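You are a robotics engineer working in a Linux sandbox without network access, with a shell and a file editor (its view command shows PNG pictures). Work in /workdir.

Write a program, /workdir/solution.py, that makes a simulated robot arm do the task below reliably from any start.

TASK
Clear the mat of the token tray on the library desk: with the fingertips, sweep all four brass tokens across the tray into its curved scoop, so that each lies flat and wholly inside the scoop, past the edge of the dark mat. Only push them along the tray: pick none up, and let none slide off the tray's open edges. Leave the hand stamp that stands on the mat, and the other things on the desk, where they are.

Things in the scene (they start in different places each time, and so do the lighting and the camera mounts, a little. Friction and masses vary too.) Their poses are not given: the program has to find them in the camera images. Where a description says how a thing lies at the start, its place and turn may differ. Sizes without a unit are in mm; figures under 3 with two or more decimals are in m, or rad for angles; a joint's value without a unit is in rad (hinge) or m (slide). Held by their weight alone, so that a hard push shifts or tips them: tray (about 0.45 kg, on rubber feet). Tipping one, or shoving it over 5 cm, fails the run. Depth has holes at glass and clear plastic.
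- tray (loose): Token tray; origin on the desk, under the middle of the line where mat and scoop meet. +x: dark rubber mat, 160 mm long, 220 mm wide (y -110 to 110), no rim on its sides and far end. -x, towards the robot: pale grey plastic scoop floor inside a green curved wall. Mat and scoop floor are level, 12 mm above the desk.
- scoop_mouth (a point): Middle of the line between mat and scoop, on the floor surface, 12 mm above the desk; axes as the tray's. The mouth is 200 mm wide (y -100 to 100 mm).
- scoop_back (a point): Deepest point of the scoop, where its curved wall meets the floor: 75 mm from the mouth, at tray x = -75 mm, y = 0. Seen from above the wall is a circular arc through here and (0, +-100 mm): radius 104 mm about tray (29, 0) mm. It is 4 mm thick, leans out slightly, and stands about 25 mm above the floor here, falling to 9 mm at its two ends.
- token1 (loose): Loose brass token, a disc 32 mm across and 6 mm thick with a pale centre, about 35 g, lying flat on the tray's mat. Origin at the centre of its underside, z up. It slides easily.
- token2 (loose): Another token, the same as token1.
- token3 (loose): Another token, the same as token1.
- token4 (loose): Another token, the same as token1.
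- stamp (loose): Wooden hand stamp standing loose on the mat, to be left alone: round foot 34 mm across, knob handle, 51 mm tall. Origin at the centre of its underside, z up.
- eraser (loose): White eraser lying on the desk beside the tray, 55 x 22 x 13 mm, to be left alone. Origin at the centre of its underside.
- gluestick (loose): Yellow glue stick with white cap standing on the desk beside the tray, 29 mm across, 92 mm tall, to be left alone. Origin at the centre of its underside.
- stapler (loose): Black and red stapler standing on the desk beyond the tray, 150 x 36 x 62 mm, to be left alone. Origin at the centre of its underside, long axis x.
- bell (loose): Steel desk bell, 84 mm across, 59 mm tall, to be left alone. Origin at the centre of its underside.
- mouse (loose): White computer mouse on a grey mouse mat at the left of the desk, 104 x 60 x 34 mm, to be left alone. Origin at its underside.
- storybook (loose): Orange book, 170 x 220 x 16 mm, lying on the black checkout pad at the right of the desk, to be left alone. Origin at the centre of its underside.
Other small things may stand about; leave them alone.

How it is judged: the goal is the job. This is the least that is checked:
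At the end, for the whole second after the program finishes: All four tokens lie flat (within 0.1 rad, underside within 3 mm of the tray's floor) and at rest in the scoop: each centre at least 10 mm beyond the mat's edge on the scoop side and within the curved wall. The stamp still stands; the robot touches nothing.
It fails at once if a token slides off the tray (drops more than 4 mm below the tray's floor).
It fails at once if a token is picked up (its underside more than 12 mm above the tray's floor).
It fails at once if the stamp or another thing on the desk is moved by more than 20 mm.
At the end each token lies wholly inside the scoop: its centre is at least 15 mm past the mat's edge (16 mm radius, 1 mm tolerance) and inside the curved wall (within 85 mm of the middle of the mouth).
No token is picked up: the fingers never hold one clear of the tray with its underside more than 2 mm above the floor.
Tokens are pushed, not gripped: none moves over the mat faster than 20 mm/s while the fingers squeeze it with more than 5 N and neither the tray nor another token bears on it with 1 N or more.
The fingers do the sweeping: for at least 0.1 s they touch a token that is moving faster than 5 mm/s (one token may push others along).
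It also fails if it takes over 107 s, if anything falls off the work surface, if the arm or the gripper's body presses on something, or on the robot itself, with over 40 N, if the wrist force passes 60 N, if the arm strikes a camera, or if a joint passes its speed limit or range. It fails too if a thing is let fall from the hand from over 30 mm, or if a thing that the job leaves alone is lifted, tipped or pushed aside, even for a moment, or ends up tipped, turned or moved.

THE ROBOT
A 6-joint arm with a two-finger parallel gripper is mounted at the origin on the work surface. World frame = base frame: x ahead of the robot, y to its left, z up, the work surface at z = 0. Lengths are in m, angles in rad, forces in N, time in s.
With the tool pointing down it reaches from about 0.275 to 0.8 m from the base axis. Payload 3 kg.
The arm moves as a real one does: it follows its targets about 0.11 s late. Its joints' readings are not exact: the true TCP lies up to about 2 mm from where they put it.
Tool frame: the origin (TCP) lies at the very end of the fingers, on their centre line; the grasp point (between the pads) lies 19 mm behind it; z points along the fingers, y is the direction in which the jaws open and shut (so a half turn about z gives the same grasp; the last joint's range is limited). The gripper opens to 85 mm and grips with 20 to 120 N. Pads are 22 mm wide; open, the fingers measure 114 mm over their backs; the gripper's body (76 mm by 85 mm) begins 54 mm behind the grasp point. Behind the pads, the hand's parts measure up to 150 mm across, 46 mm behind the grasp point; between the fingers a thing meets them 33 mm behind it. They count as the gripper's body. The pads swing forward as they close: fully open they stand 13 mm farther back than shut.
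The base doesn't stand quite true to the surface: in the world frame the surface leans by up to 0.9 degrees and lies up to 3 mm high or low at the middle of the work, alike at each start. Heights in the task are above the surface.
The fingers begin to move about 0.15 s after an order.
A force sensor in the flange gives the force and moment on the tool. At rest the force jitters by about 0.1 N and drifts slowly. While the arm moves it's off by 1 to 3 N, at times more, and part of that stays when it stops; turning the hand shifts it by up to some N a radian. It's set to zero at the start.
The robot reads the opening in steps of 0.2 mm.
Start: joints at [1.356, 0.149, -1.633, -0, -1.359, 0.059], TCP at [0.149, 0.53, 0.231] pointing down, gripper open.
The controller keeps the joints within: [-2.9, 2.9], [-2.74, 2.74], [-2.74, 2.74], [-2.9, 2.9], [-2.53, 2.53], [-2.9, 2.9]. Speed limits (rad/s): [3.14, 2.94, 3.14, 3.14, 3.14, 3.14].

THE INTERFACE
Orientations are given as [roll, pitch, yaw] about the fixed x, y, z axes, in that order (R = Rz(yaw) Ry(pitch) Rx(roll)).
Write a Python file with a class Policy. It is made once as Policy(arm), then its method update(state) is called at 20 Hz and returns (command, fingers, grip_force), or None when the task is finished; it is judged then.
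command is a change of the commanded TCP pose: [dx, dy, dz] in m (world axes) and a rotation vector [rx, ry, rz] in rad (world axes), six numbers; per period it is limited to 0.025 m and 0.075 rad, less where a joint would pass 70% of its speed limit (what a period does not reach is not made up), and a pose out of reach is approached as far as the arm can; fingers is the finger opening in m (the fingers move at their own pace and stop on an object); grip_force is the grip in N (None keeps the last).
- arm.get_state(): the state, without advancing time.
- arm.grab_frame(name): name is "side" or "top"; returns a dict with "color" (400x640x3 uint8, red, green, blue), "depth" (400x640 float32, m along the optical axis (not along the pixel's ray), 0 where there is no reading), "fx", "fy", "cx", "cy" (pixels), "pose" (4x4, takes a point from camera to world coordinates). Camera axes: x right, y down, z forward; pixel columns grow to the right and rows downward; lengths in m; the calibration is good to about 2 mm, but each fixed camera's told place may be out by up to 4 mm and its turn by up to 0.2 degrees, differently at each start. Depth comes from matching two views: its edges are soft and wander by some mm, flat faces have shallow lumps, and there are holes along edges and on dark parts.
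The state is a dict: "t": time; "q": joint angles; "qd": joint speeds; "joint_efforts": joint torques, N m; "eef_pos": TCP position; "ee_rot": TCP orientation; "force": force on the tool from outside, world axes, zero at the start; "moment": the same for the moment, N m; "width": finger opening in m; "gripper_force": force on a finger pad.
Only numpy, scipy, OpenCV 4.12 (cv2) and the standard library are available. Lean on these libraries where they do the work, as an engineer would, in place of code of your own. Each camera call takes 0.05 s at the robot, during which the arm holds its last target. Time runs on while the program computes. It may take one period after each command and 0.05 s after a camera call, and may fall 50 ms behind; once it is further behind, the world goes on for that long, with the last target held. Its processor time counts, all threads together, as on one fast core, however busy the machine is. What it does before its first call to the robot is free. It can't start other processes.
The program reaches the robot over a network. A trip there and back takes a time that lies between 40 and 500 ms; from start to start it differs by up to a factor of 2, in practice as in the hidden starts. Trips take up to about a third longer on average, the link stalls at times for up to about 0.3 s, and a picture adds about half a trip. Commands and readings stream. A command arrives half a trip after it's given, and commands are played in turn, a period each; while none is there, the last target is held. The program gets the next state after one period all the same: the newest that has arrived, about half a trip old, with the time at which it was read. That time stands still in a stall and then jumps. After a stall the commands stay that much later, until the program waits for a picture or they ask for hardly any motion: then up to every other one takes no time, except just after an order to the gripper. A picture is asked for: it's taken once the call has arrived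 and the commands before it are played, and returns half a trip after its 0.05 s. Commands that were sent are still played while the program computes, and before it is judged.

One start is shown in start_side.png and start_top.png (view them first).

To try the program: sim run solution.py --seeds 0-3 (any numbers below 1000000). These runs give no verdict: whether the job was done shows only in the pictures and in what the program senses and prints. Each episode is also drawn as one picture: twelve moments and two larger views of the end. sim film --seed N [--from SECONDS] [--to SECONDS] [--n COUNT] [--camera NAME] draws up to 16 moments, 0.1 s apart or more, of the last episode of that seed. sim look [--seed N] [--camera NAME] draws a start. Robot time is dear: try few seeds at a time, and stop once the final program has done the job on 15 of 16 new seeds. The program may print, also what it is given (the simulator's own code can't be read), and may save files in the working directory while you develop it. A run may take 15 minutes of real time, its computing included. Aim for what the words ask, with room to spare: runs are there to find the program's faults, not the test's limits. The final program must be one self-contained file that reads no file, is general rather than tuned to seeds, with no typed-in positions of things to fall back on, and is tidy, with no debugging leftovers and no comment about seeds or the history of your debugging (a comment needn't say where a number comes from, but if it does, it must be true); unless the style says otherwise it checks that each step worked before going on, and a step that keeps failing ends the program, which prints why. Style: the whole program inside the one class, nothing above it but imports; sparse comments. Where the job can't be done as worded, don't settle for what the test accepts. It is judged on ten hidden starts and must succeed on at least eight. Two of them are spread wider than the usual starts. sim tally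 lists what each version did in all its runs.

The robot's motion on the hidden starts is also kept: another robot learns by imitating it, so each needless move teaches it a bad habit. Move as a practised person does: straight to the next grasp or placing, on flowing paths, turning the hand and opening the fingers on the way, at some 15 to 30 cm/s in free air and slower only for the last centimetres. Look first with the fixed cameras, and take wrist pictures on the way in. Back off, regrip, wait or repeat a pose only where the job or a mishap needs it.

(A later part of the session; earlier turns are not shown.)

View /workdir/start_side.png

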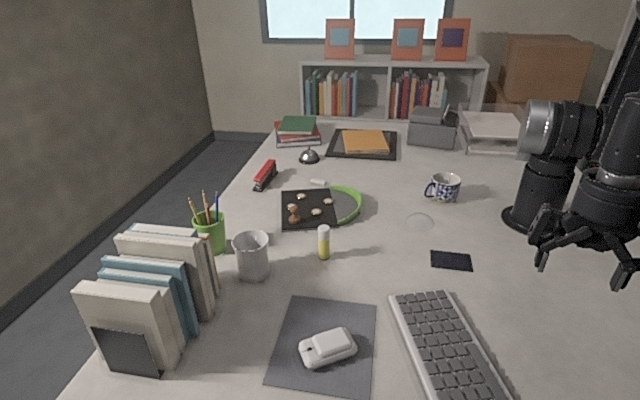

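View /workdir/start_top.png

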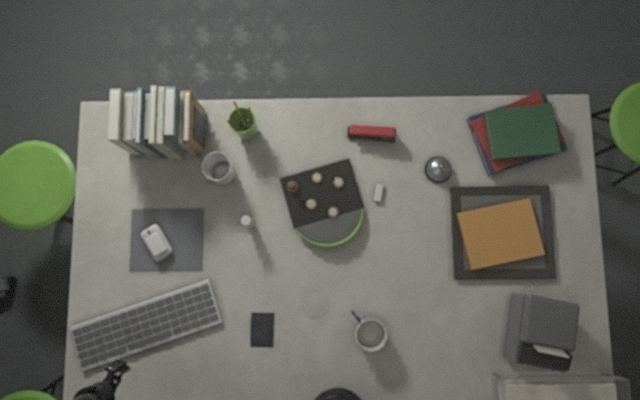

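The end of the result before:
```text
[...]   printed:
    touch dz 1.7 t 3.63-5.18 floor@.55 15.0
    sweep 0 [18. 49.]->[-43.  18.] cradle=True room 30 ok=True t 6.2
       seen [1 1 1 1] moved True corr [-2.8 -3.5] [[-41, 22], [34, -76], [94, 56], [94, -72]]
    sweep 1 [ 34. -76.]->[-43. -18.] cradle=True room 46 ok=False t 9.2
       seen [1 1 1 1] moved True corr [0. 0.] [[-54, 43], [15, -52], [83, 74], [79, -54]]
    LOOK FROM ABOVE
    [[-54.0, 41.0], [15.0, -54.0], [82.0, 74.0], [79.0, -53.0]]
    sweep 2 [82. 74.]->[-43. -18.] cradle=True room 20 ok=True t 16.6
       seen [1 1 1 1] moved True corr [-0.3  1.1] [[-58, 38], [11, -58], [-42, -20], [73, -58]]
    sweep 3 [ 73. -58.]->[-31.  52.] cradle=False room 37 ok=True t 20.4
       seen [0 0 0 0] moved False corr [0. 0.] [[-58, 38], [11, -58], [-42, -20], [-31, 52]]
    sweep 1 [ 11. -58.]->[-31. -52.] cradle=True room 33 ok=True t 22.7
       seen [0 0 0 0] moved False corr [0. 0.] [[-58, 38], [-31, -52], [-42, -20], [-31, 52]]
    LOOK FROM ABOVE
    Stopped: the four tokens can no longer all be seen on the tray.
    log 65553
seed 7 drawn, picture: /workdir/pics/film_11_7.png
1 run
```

```bash
cd /workdir; cat > lg.py <<'E'
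import pickle,sys,numpy as np
np.set_printoptions(precision=1,suppress=True,linewidth=170,floatmode='fixed')
L,F,D=pickle.load(open(f'data/r{sys.argv[1]}.pkl','rb'))
for ph,st,tg,po,fl in L:
    if float(sys.argv[2])<=st['t']<=float(sys.argv[3]): print(ph,f"{st['t']:.2f}",'cmd',tg*1e3,'meas',st['eef_pos']*1e3,f"h {po[2]*1e3:.1f} {1e3*(st['eef_pos'][2]-st['eef_pos'][:2]@fl[:2]-fl[2]):.1f}",'F',st['force'],f"w {st['width']*1e3:.1f} g {st['gripper_force']:.1f}")
E
python3 lg.py 66414 3.5 7; python3 lg.py 65553 4.5 9.8
```

View /workdir/pics/film_11_7.png

```text
hop 3.57 cmd [ 559.4 -138.4   83.4] meas [515.9 -70.1 138.5] h 66.7 121.6 F [-0.9 -1.0  0.1] w 20.1 g 0.0
hop 3.62 cmd [ 563.6 -145.1   73.0] meas [522.6 -80.8 132.8] h 56.3 115.9 F [-0.5 -2.0 -1.4] w 20.1 g 0.0
hop 3.67 cmd [ 566.5 -149.8   63.1] meas [529.3 -91.4 126.6] h 46.4 109.7 F [-0.3 -1.7 -0.4] w 20.1 g 0.0
hop 3.72 cmd [ 568.3 -152.8   54.2] meas [ 535.7 -101.7  119.8] h 37.5 103.0 F [ 0.3 -1.6 -0.2] w 20.1 g 0.0
hop 3.77 cmd [ 569.4 -154.5   46.6] meas [ 543.0 -113.3  111.0] h 29.9 94.2 F [-0.0 -2.5  0.2] w 20.1 g 0.0
hop 3.83 cmd [ 569.9 -155.3   40.5] meas [ 548.9 -122.7  102.6] h 23.8 85.8 F [ 0.7 -1.8 -0.9] w 20.1 g 0.0
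hop 3.88 cmd [ 570.1 -155.6   36.2] meas [ 554.3 -131.4   93.3] h 19.5 76.5 F [ 0.2 -1.8 -0.6] w 20.1 g 0.0
hop 3.92 cmd [ 570.1 -155.7   33.6] meas [ 558.1 -137.7   85.0] h 16.9 68.2 F [ 0.9 -1.2 -0.2] w 20.1 g 0.0
hop 3.97 cmd [ 570.1 -155.7   32.7] meas [ 561.8 -143.9   74.7] h 16.0 58.0 F [ 0.5 -1.8 -0.5] w 20.1 g 0.0
touch 4.02 cmd [ 570.1 -155.7   31.8] meas [ 564.2 -148.5   64.9] h 15.1 48.2 F [ 1.3 -2.4 -1.1] w 20.1 g 0.0
touch 4.08 cmd [ 570.1 -155.7   29.2] meas [ 565.8 -151.8   54.6] h 12.5 37.9 F [-0.7 -2.3 -0.4] w 20.1 g 0.0
touch 4.10 cmd [ 570.1 -155.7   26.5] meas [ 566.2 -152.7   50.8] h 9.9 34.1 F [ 0.3 -2.2 -0.5] w 20.1 g 0.0
touch 4.15 cmd [ 570.1 -155.7   25.7] meas [ 566.9 -153.9   44.3] h 9.0 27.6 F [ 0.2 -2.2 -1.8] w 20.1 g 0.0
touch 4.22 cmd [ 570.1 -155.7   25.7] meas [ 567.8 -154.5   38.3] h 9.0 21.6 F [ 0.8 -1.8 -0.9] w 20.1 g 0.0
touch 4.26 cmd [ 570.1 -155.7   25.7] meas [ 568.2 -154.7   36.0] h 9.0 19.3 F [ 0.3 -1.5 -1.0] w 20.1 g 0.0
touch 4.31 cmd [ 570.1 -155.7   25.7] meas [ 568.8 -154.8   34.3] h 9.0 17.7 F [-0.3 -2.0 -0.7] w 20.1 g 0.0
touch 4.37 cmd [ 570.1 -155.7   25.7] meas [ 569.6 -155.0   32.6] h 9.0 15.9 F [-0.5 -2.4  0.2] w 20.1 g 0.0
touch 4.41 cmd [ 570.1 -155.7   25.7] meas [ 570.1 -155.1   30.9] h 9.0 14.3 F [-0.4 -1.8 -0.5] w 20.1 g 0.0
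touch 4.47 cmd [ 570.1 -155.7   25.1] meas [ 570.3 -155.1   28.5] h 8.4 11.8 F [-0.2 -1.4 -0.1] w 20.1 g 0.0
touch 4.52 cmd [ 570.1 -155.7   24.5] meas [ 570.2 -155.1   27.4] h 7.8 10.8 F [-0.6 -1.6 -0.5] w 20.1 g 0.0
touch 4.57 cmd [ 570.1 -155.7   23.9] meas [ 570.0 -155.1   26.8] h 7.2 10.1 F [-0.3 -1.6 -0.5] w 20.1 g 0.0
touch 4.61 cmd [ 570.1 -155.7   23.3] meas [ 570.0 -155.0   26.5] h 6.6 9.8 F [-0.0 -1.8 -0.1] w 20.1 g 0.0
touch 4.65 cmd [ 570.1 -155.7   22.7] meas [ 570.0 -155.0   26.4] h 6.0 9.8 F [-0.2 -1.4 -0.3] w 20.1 g 0.0
touch 4.68 cmd [ 570.1 -155.7   22.1] meas [ 570.0 -155.1   26.4] h 5.4 9.7 F [-0.1 -1.4 -0.3] w 20.1 g 0.0
touch 4.77 cmd [ 570.1 -155.7   21.5] meas [ 570.1 -155.1   26.1] h 4.8 9.4 F [-0.6 -1.3 -0.3] w 20.1 g 0.0
touch 4.81 cmd [ 570.1 -155.7   20.9] meas [ 570.2 -155.1   25.8] h 4.2 9.1 F [-0.1 -1.0  0.0] w 20.1 g 0.0
touch 4.84 cmd [ 570.1 -155.7   20.4] meas [ 570.3 -155.1   25.4] h 3.7 8.7 F [-0.3 -0.8  0.0] w 20.1 g 0.0
touch 4.91 cmd [ 570.1 -155.7   19.8] meas [ 570.4 -155.1   24.6] h 3.1 7.9 F [-0.7 -1.0 -0.6] w 20.1 g 0.0
touch 4.97 cmd [ 570.1 -155.7   19.2] meas [ 570.4 -155.2   23.7] h 2.5 7.1 F [-0.8 -0.9 -0.9] w 20.1 g 0.0
touch 5.03 cmd [ 570.1 -155.7   18.6] meas [ 570.4 -155.5   23.2] h 1.9 6.5 F [ 0.2 -1.8 -1.1] w 20.1 g 0.0
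touch 5.08 cmd [ 570.1 -155.7   18.0] meas [ 570.5 -155.8   22.6] h 1.3 5.9 F [ 1.2 -2.1 -0.8] w 20.1 g 0.0
touch 5.12 cmd [ 570.1 -155.7   17.4] meas [ 570.5 -155.9   22.1] h 0.7 5.4 F [ 0.8 -1.7 -0.6] w 20.1 g 0.0
touch 5.17 cmd [ 570.1 -155.7   16.8] meas [ 570.6 -156.0   21.6] h 0.1 5.0 F [ 0.4 -1.4 -1.4] w 20.1 g 0.0
touch 5.21 cmd [ 570.1 -155.7   16.2] meas [ 570.7 -156.0   21.2] h -0.4 4.6 F [-0.1 -1.4 -1.2] w 20.1 g 0.0
touch 5.28 cmd [ 570.1 -155.7   15.6] meas [ 570.8 -156.0   20.6] h -1.0 3.9 F [-0.0 -1.0 -1.2] w 20.1 g 0.0
touch 5.33 cmd [ 570.1 -155.7   15.1] meas [ 570.9 -156.1   20.1] h -1.6 3.4 F [ 0.4 -1.5 -0.6] w 20.1 g 0.0
touch 5.38 cmd [ 570.1 -155.7   14.5] meas [ 571.0 -156.1   19.5] h -2.1 2.9 F [ 0.1 -1.8 -1.0] w 20.1 g 0.0
touch 5.42 cmd [ 570.1 -155.7   14.0] meas [ 571.1 -156.1   19.0] h -2.7 2.3 F [ 0.0 -1.6 -0.7] w 20.1 g 0.0
touch 5.46 cmd [ 570.1 -155.7   13.7] meas [ 571.2 -156.1   18.6] h -3.0 2.0 F [ 0.5 -1.9 -0.2] w 20.1 g 0.0
touch 5.52 cmd [ 570.1 -155.7   13.1] meas [ 571.3 -156.1   18.0] h -3.6 1.4 F [ 0.4 -1.3 -0.9] w 20.1 g 0.0
touch 5.58 cmd [ 570.1 -155.7   12.5] meas [ 571.4 -156.2   17.4] h -4.2 0.8 F [ 0.5 -1.5 -0.5] w 20.1 g 0.0
touch 5.62 cmd [ 570.1 -155.7   11.9] meas [ 571.5 -156.2   16.9] h -4.7 0.3 F [ 0.7 -1.8 -0.9] w 20.1 g 0.0
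touch 5.67 cmd [ 570.1 -155.7   11.5] meas [ 571.6 -156.2   16.5] h -5.2 -0.2 F [ 0.3 -1.7 -0.3] w 20.1 g 0.0
touch 5.71 cmd [ 570.1 -155.7   11.1] meas [ 571.7 -156.2   16.1] h -5.5 -0.5 F [ 0.8 -1.4 -0.1] w 20.1 g 0.0
touch 5.77 cmd [ 570.1 -155.7   10.6] meas [ 571.7 -156.2   15.6] h -6.0 -1.0 F [ 0.5 -1.6  0.1] w 20.1 g 0.0
touch 5.83 cmd [ 570.1 -155.7   10.1] meas [ 571.8 -156.2   15.1] h -6.6 -1.6 F [ 1.1 -1.5 -0.4] w 20.1 g 0.0
touch 5.87 cmd [ 570.1 -155.7    9.7] meas [ 571.9 -156.3   14.7] h -7.0 -2.0 F [ 0.7 -1.7 -0.7] w 20.1 g 0.0
sweep 5.91 cmd [ 570.1 -155.7   10.6] meas [ 572.0 -156.3   14.4] h -3.9 0.0 F [-2.0 -0.6  9.3] w 20.1 g 5.2
sweep 5.96 cmd [ 570.1 -155.7   13.0] meas [ 572.0 -156.3   14.4] h -1.5 -0.1 F [-2.0 -0.6 15.1] w 20.1 g 8.1
sweep 6.02 cmd [ 570.1 -155.7   16.2] meas [ 572.0 -156.3   14.4] h 1.7 -0.1 F [-1.9 -0.1 16.6] w 20.1 g 8.9
sweep 6.08 cmd [ 567.4 -155.4   16.5] meas [ 572.0 -156.3   14.3] h 2.0 -0.2 F [-4.9  0.5 24.9] w 20.1 g 12.8
sweep 6.12 cmd [ 562.9 -154.9   16.5] meas [ 572.0 -156.3   14.2] h 2.0 -0.2 F [-5.2  0.9 28.9] w 20.1 g 14.9
sweep 6.17 cmd [ 557.7 -154.3   16.5] meas [ 572.0 -156.3   14.2] h 2.0 -0.2 F [-4.9  1.0 30.2] w 20.1 g 15.5
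sweep 6.22 cmd [ 552.4 -153.6   16.6] meas [ 572.0 -156.3   14.2] h 2.0 -0.2 F [-5.3  0.9 30.3] w 20.1 g 15.4
sweep 6.25 cmd [ 547.1 -153.0   16.6] meas [ 572.0 -156.3   14.2] h 2.0 -0.2 F [-5.2  0.7 30.2] w 20.1 g 15.4
sweep 6.28 cmd [ 541.8 -152.4   16.6] meas [ 572.0 -156.3   14.2] h 2.0 -0.2 F [-4.8  1.0 30.0] w 20.1 g 15.4
sweep 6.38 cmd [ 536.6 -151.8   16.6] meas [ 571.0 -156.1   14.5] h 2.0 0.0 F [ 6.9 -2.1  8.3] w 20.1 g 5.0
hop 6.42 cmd [ 536.6 -151.8   17.5] meas [ 568.3 -155.5   14.4] h 2.8 -0.0 F [ 9.6 -4.3 11.2] w 20.1 g 5.9
hop 6.47 cmd [ 536.6 -151.8   19.9] meas [ 564.9 -154.8   14.5] h 5.3 -0.0 F [ 9.5 -3.5 10.6] w 20.1 g 5.8
hop 6.53 cmd [ 536.7 -151.8   24.0] meas [ 559.1 -153.6   14.5] h 9.4 0.0 F [ 7.9 -2.3  9.9] w 20.1 g 5.4
hop 6.58 cmd [ 537.1 -151.8   29.7] meas [ 553.5 -152.8   14.6] h 15.1 0.0 F [ 7.8 -2.1 10.1] w 20.1 g 5.4
hop 6.62 cmd [ 537.8 -151.7   37.1] meas [ 548.0 -152.2   14.6] h 22.5 0.0 F [ 7.1 -1.4  9.6] w 20.1 g 5.1
hop 6.67 cmd [ 539.2 -151.6   46.0] meas [ 543.1 -151.5   14.7] h 31.4 0.1 F [ 3.9 -2.2  5.8] w 20.1 g 3.0
hop 6.72 cmd [ 541.8 -151.5   56.3] meas [ 539.4 -151.0   14.9] h 41.7 0.2 F [ 0.1 -1.2 -1.2] w 20.1 g 0.1
hop 6.76 cmd [ 546.1 -151.2   67.8] meas [ 538.2 -150.9   15.3] h 53.2 0.7 F [ 0.1 -1.4 -1.4] w 20.1 g 0.0
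hop 6.82 cmd [ 552.6 -150.7   79.3] meas [ 537.7 -151.0   18.0] h 64.7 3.4 F [ 0.4 -2.2 -1.5] w 20.1 g 0.0
hop 6.86 cmd [ 560.6 -150.2   88.5] meas [ 536.6 -150.9   21.2] h 74.0 6.6 F [ 0.1 -1.1 -2.4] w 20.1 g 0.0
hop 6.91 cmd [ 568.9 -149.7   95.1] meas [ 534.7 -150.5   26.3] h 80.6 11.7 F [-0.0 -1.7 -1.9] w 20.1 g 0.0
hop 6.96 cmd [ 576.7 -149.1   99.4] meas [ 533.8 -150.3   33.4] h 85.0 18.7 F [-1.0 -0.9 -2.5] w 20.1 g 0.0
touch 4.52 cmd [579.8  34.1  16.9] meas [580.0  34.4  21.9] h 3.7 8.7 F [ 0.1 -1.9  1.0] w 20.1 g 0.0
touch 4.58 cmd [579.8  34.1  16.3] meas [580.1  34.4  21.2] h 3.1 8.0 F [-0.2 -1.3  0.8] w 20.1 g 0.0
touch 4.62 cmd [579.8  34.1  15.7] meas [580.2  34.4  20.5] h 2.5 7.4 F [-0.2 -1.2  0.9] w 20.1 g 0.0
touch 4.68 cmd [579.8  34.1  15.1] meas [580.2  34.4  19.9] h 1.9 6.7 F [ 0.6 -0.8  0.2] w 20.1 g 0.0
touch 4.73 cmd [579.8  34.1  14.5] meas [580.3  34.4  19.3] h 1.3 6.2 F [-0.0 -1.2  1.1] w 20.1 g 0.0
touch 4.78 cmd [579.8  34.1  13.9] meas [580.4  34.4  18.9] h 0.7 5.7 F [-0.2 -2.1  0.9] w 20.1 g 0.0
touch 4.83 cmd [579.8  34.1  13.4] meas [580.5  34.4  18.4] h 0.2 5.2 F [-0.2 -1.4  1.5] w 20.1 g 0.0
touch 4.88 cmd [579.8  34.1  12.9] meas [580.6  34.4  17.9] h -0.3 4.7 F [ 0.1 -1.6  1.4] w 20.1 g 0.0
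touch 4.93 cmd [579.8  34.1  12.4] meas [580.7  34.4  17.4] h -0.8 4.2 F [-0.1 -2.6  0.8] w 20.1 g 0.0
touch 4.97 cmd [579.8  34.1  12.0] meas [580.8  34.4  17.0] h -1.2 3.8 F [ 0.0 -2.0  0.9] w 20.1 g 0.0
touch 5.03 cmd [579.8  34.1  11.4] meas [580.9  34.4  16.3] h -1.8 3.2 F [-0.0 -2.1  1.0] w 20.1 g 0.0
touch 5.08 cmd [579.8  34.1  10.9] meas [581.0  34.5  15.9] h -2.3 2.7 F [-0.1 -1.8  1.4] w 20.1 g 0.0
touch 5.12 cmd [579.8  34.1  10.4] meas [581.0  34.5  15.4] h -2.8 2.2 F [-0.2 -1.4  1.4] w 20.1 g 0.0
sweep 5.18 cmd [579.8  34.1  11.3] meas [581.1  34.5  14.9] h -3.6 0.0 F [-1.5 -1.5  5.4] w 20.1 g 2.6
sweep 5.23 cmd [579.8  34.1  13.8] meas [581.1  34.5  14.7] h -1.1 -0.1 F [-2.4 -1.1 15.0] w 20.1 g 7.2
sweep 5.28 cmd [579.7  34.1  16.8] meas [581.1  34.5  14.7] h 2.0 -0.2 F [-2.2 -1.2 16.8] w 20.1 g 8.1
sweep 5.33 cmd [576.5  33.2  16.9] meas [581.2  34.5  14.6] h 2.0 -0.2 F [-5.8 -1.3 22.3] w 20.1 g 10.9
sweep 5.37 cmd [571.8  32.0  16.9] meas [581.2  34.5  14.6] h 2.0 -0.3 F [-5.8 -1.3 27.3] w 20.1 g 13.4
sweep 5.42 cmd [566.5  30.6  16.9] meas [581.2  34.5  14.5] h 2.0 -0.3 F [-6.1 -0.9 32.6] w 20.1 g 16.0
sweep 5.47 cmd [561.2  29.2  17.0] meas [581.2  34.5  14.5] h 2.0 -0.4 F [-7.4 -1.1 33.3] w 20.1 g 16.4
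sweep 5.53 cmd [556.0  27.8  17.0] meas [581.2  34.5  14.5] h 2.0 -0.4 F [-7.5 -1.2 33.3] w 20.1 g 16.4
sweep 5.58 cmd [550.7  26.4  17.0] meas [581.2  34.5  14.5] h 2.0 -0.4 F [-7.7 -1.1 33.2] w 20.1 g 16.3
sweep 5.61 cmd [545.4  25.0  17.0] meas [581.2  34.5  14.7] h 2.0 -0.2 F [-6.9 -1.8 17.0] w 20.1 g 8.7
sweep 5.64 cmd [540.1  23.6  17.1] meas [581.0  34.5  14.9] h 2.0 0.1 F [ 4.6 -1.2  2.5] w 20.1 g 1.3
sweep 5.71 cmd [534.9  22.3  17.1] meas [576.9  33.6  14.9] h 2.0 -0.0 F [ 5.8 -0.2  7.1] w 20.1 g 3.3
sweep 5.78 cmd [529.6  20.9  17.1] meas [570.2  31.8  14.9] h 2.0 0.0 F [ 4.1 -0.2  6.4] w 20.1 g 2.8
sweep 5.83 cmd [524.3  19.5  17.1] meas [564.8  30.4  15.0] h 2.0 0.0 F [ 3.2 -0.5  5.0] w 20.1 g 2.5
sweep 5.88 cmd [519.0  18.1  17.2] meas [559.2  29.0  15.0] h 2.0 0.0 F [ 4.3 -0.7  4.8] w 20.1 g 2.2
sweep 5.92 cmd [513.8  16.7  17.2] meas [554.7  27.8  15.0] h 2.0 0.1 F [ 3.0 -0.5  3.7] w 20.1 g 2.0
sweep 5.97 cmd [508.5  15.3  17.2] meas [550.2  26.6  15.1] h 2.0 0.1 F [ 3.4 -1.1  3.6] w 20.1 g 1.9
sweep 6.02 cmd [504.4  14.2  17.2] meas [544.9  25.2  15.1] h 2.0 0.1 F [ 3.4 -0.9  4.3] w 20.1 g 2.0
sweep 6.08 cmd [501.9  13.6  17.2] meas [537.8  23.3  15.2] h 2.0 0.1 F [ 3.4 -1.4  3.1] w 20.1 g 1.7
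sweep 6.13 cmd [501.0  13.3  17.3] meas [532.5  21.9  15.2] h 2.0 0.1 F [ 3.3 -0.7  3.2] w 20.1 g 1.6
hop 6.17 cmd [501.4  13.4  18.1] meas [528.1  20.7  15.2] h 2.8 0.1 F [ 3.0 -0.1  2.3] w 20.1 g 1.5
hop 6.22 cmd [502.6  13.3  20.4] meas [522.7  19.3  15.3] h 5.1 0.1 F [ 2.5 -1.3  3.1] w 20.1 g 1.4
hop 6.28 cmd [504.7  12.0  23.9] meas [517.4  17.9  15.3] h 8.6 0.1 F [ 2.4 -0.6  3.9] w 20.1 g 1.3
hop 6.33 cmd [507.7   8.7  27.8] meas [512.1  16.5  15.4] h 12.6 0.2 F [ 1.3 -1.1  1.6] w 20.1 g 0.7
hop 6.38 cmd [511.2   3.4  31.5] meas [506.9  15.3  15.5] h 16.4 0.3 F [-0.9 -2.0 -0.1] w 20.1 g 0.0
hop 6.40 cmd [514.5  -2.3  34.3] meas [504.8  14.8  15.6] h 19.1 0.4 F [-0.2 -1.8  0.2] w 20.1 g 0.0
hop 6.48 cmd [517.5  -8.1  36.4] meas [501.6  13.8  16.7] h 21.2 1.5 F [-0.7 -1.9  0.5] w 20.1 g 0.0
hop 6.53 cmd [520.3 -14.0  38.0] meas [502.2  13.6  18.0] h 22.9 2.8 F [ 0.3 -1.7  0.7] w 20.1 g 0.0
hop 6.57 cmd [523.0 -19.9  39.4] meas [502.5  13.3  18.7] h 24.3 3.5 F [ 0.6 -1.4  0.3] w 20.1 g 0.0
hop 6.62 cmd [525.6 -25.8  40.5] meas [502.6  12.0  20.1] h 25.4 4.9 F [-0.1 -1.3  0.9] w 20.1 g 0.0
hop 6.67 cmd [528.1 -31.8  41.4] meas [503.8   9.4  23.0] h 26.4 7.8 F [-0.7 -0.5  0.1] w 20.1 g 0.0
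hop 6.73 cmd [530.6 -37.7  42.1] meas [508.4   3.9  28.4] h 27.1 13.2 F [-1.7 -2.4 -0.4] w 20.1 g 0.0
hop 6.78 cmd [533.0 -43.7  42.7] meas [512.0  -0.3  32.0] h 27.7 16.9 F [-0.3 -2.5  0.2] w 20.1 g 0.0
hop 6.83 cmd [535.4 -49.7  43.2] meas [517.0  -6.8  36.8] h 28.2 21.7 F [-0.1 -2.1 -0.4] w 20.1 g 0.0
hop 6.88 cmd [537.7 -55.7  43.5] meas [520.0 -11.6  39.4] h 28.5 24.3 F [-0.2 -2.9  0.4] w 20.1 g 0.0
hop 6.92 cmd [540.0 -61.7  43.7] meas [523.0 -17.5  41.4] h 28.8 26.3 F [-1.2 -2.8  0.6] w 20.1 g 0.0
hop 6.98 cmd [542.2 -67.7  43.8] meas [526.0 -24.5  42.9] h 28.9 27.8 F [-0.6 -2.4  1.0] w 20.1 g 0.0
hop 7.03 cmd [544.5 -73.7  43.7] meas [528.4 -30.5  43.7] h 28.8 28.7 F [-1.8 -0.7  0.2] w 20.1 g 0.0
hop 7.08 cmd [546.7 -79.8  43.5] meas [530.8 -36.4  44.4] h 28.7 29.4 F [-0.9 -2.0  0.9] w 20.1 g 0.0
hop 7.12 cmd [548.9 -85.8  43.2] meas [532.7 -41.4  44.9] h 28.4 29.9 F [-1.9 -1.5  0.2] w 20.1 g 0.0
hop 7.17 cmd [551.0 -91.8  42.7] meas [535.1 -47.4  45.4] h 27.9 30.4 F [-1.4 -1.9  0.7] w 20.1 g 0.0
hop 7.23 cmd [553.2 -97.9  42.1] meas [537.9 -54.4  45.8] h 27.3 30.9 F [-2.3 -2.5  0.9] w 20.1 g 0.0
hop 7.28 cmd [ 555.3 -103.9   41.2] meas [539.8 -59.4  46.0] h 26.4 31.1 F [-0.1 -2.2  1.2] w 20.1 g 0.0
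hop 7.33 cmd [ 557.4 -110.0   40.0] meas [542.4 -66.4  46.2] h 25.2 31.3 F [-0.4 -2.5 -0.5] w 20.1 g 0.0
hop 7.38 cmd [ 559.5 -116.0   38.3] meas [544.7 -72.4  46.2] h 23.6 31.3 F [-1.2 -1.7  0.4] w 20.1 g 0.0
hop 7.43 cmd [ 561.2 -121.2   36.2] meas [546.9 -78.4  46.0] h 21.5 31.2 F [-0.9 -3.1  0.2] w 20.1 g 0.0
hop 7.47 cmd [ 562.3 -124.5   33.8] meas [548.8 -83.4  45.8] h 19.1 30.9 F [-2.2 -2.0 -0.4] w 20.1 g 0.0
hop 7.51 cmd [ 562.7 -125.7   31.6] meas [550.2 -87.4  45.5] h 16.9 30.7 F [-2.9 -2.5  0.3] w 20.1 g 0.0
hop 7.56 cmd [ 562.8 -125.8   30.7] meas [552.4 -93.5  45.0] h 16.0 30.2 F [-1.5 -2.2  0.6] w 20.1 g 0.0
hop 7.60 cmd [ 562.8 -125.8   31.5] meas [554.2 -98.5  44.4] h 16.8 29.6 F [-1.5 -1.5  0.8] w 20.1 g 0.0
hop 8.03 cmd [ 562.6 -125.9   33.9] meas [ 561.3 -125.1   32.3] h 19.1 17.6 F [-1.9 -3.0  0.5] w 20.1 g 0.0
hop 8.07 cmd [ 562.0 -126.4   37.7] meas [ 561.8 -125.2   32.2] h 23.0 17.5 F [-1.8 -2.6 -0.1] w 20.1 g 0.0
hop 8.12 cmd [ 560.0 -127.9   42.2] meas [ 562.1 -125.3   32.2] h 27.5 17.5 F [-2.7 -2.5 -0.0] w 20.1 g 0.0
hop 8.16 cmd [ 557.0 -130.0   44.7] meas [ 562.3 -125.3   32.1] h 29.9 17.4 F [-2.7 -2.7 -0.4] w 20.1 g 0.0
hop 8.22 cmd [ 553.8 -132.3   44.7] meas [ 562.5 -125.3   32.0] h 29.9 17.3 F [-2.6 -3.3 -0.6] w 20.1 g 0.0
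hop 8.28 cmd [ 550.9 -134.5   42.2] meas [ 562.8 -125.4   32.2] h 27.5 17.5 F [-2.7 -3.2 -1.0] w 20.1 g 0.0
hop 8.32 cmd [ 548.9 -135.9   37.7] meas [ 563.1 -125.4   32.4] h 23.0 17.7 F [-2.4 -3.5  0.0] w 20.1 g 0.0
hop 8.38 cmd [ 548.2 -136.4   33.9] meas [ 562.4 -125.7   33.3] h 19.1 18.6 F [-2.1 -2.9 -1.7] w 20.1 g 0.0
hop 8.41 cmd [ 548.1 -136.5   31.6] meas [ 561.6 -126.3   35.3] h 16.8 20.6 F [-3.2 -1.3 -0.9] w 20.1 g 0.0
hop 8.47 cmd [ 548.1 -136.5   30.8] meas [ 560.9 -128.4   40.6] h 16.0 25.9 F [-1.4 -2.1  0.6] w 20.1 g 0.0
sweep 8.51 cmd [ 548.1 -136.5   29.9] meas [ 560.2 -130.4   43.7] h 15.1 29.0 F [-1.9 -2.3  1.3] w 20.1 g 0.0
sweep 8.56 cmd [ 548.1 -136.5   27.3] meas [ 557.5 -132.6   44.8] h 12.5 30.1 F [-0.9 -2.5  1.0] w 20.1 g 0.0
sweep 8.62 cmd [ 548.1 -136.5   22.9] meas [ 553.3 -134.4   42.7] h 8.2 27.9 F [-3.0 -2.3  0.8] w 20.1 g 0.0
sweep 8.67 cmd [ 548.1 -136.5   18.6] meas [ 551.4 -135.4   39.9] h 3.9 25.2 F [-2.5 -2.8  0.6] w 20.1 g 0.0
sweep 8.72 cmd [ 547.6 -135.6   16.8] meas [ 550.7 -136.1   37.9] h 2.0 23.2 F [-1.6 -2.7 -0.5] w 20.1 g 0.0
sweep 8.77 cmd [ 545.8 -132.2   16.8] meas [ 550.6 -136.4   36.8] h 2.0 22.0 F [-2.1 -3.6  0.5] w 20.1 g 0.0
sweep 8.82 cmd [ 543.3 -127.5   16.8] meas [ 550.5 -136.5   35.4] h 2.0 20.7 F [-1.9 -2.1 -0.4] w 20.1 g 0.0
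sweep 8.88 cmd [ 541.1 -122.5   16.8] meas [ 550.4 -136.4   33.4] h 2.0 18.7 F [-1.8 -3.2  0.7] w 20.1 g 0.0
sweep 8.93 cmd [ 539.3 -117.5   16.8] meas [ 550.3 -136.4   30.1] h 2.0 15.4 F [-2.6 -2.6  0.4] w 20.1 g 0.0
sweep 8.97 cmd [ 537.2 -112.5   16.9] meas [ 550.0 -136.4   25.7] h 2.0 11.0 F [-1.4 -2.0  0.6] w 20.1 g 0.0
sweep 9.03 cmd [ 535.0 -107.7   16.9] meas [ 548.9 -136.2   21.5] h 2.0 6.7 F [-1.7 -2.4 -0.3] w 20.1 g 0.0
sweep 9.07 cmd [ 532.4 -102.9   16.9] meas [ 546.8 -135.8   18.4] h 2.0 3.7 F [-1.7 -1.9  0.1] w 20.1 g 0.0
sweep 9.12 cmd [529.7 -98.3  16.9] meas [ 543.5 -134.1   15.5] h 2.0 0.7 F [-1.6 -4.6 -1.1] w 20.1 g 0.0
hop 9.18 cmd [529.7 -98.3  17.8] meas [ 541.8 -131.9   14.4] h 2.8 -0.4 F [  1.3 -17.0  29.7] w 20.1 g 15.4
hop 9.22 cmd [529.7 -98.3  20.2] meas [ 540.6 -128.1   14.7] h 5.3 -0.1 F [ 1.0 -8.2  6.7] w 20.1 g 3.4
hop 9.28 cmd [529.8 -98.3  24.3] meas [ 538.2 -123.1   14.7] h 9.4 -0.2 F [  0.7 -10.5  12.3] w 20.1 g 6.7
hop 9.32 cmd [530.2 -98.4  30.0] meas [ 536.0 -118.1   14.7] h 15.1 -0.1 F [ 1.5 -9.4 10.9] w 20.1 g 5.6
hop 9.38 cmd [530.9 -98.5  37.4] meas [ 533.7 -113.2   14.8] h 22.5 -0.1 F [ 0.2 -9.0 11.4] w 20.1 g 5.7
hop 9.42 cmd [532.3 -98.8  46.3] meas [ 531.7 -109.2   14.8] h 31.4 -0.1 F [ 0.2 -7.6  9.8] w 20.1 g 5.2
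hop 9.47 cmd [534.8 -99.4  56.6] meas [ 529.2 -105.3   15.0] h 41.7 0.0 F [-1.8 -4.0  1.6] w 20.1 g 1.0
hop 9.51 cmd [ 539.0 -100.3   68.1] meas [ 528.4 -103.9   15.2] h 53.2 0.3 F [-2.2 -2.2 -0.3] w 20.1 g 0.1
hop 9.56 cmd [ 545.4 -101.7   79.5] meas [ 528.5 -102.8   16.8] h 64.7 1.9 F [-1.5 -1.9 -1.1] w 20.1 g 0.1
hop 9.62 cmd [ 553.2 -103.4   88.8] meas [ 527.7 -101.8   21.5] h 74.0 6.5 F [-1.9 -2.8 -0.6] w 20.1 g 0.0
hop 9.68 cmd [ 561.3 -105.1   95.4] meas [ 525.8 -101.1   26.5] h 80.6 11.6 F [-2.3 -2.7 -0.9] w 20.1 g 0.0
hop 9.72 cmd [ 569.0 -106.8   99.7] meas [ 525.3 -100.7   32.4] h 85.0 17.5 F [-3.1 -3.0 -1.8] w 20.1 g 0.0
hop 9.78 cmd [ 575.8 -108.2  102.3] meas [ 527.5 -100.8   43.3] h 87.7 28.4 F [-3.0 -2.5 -1.6] w 20.1 g 0.0
```

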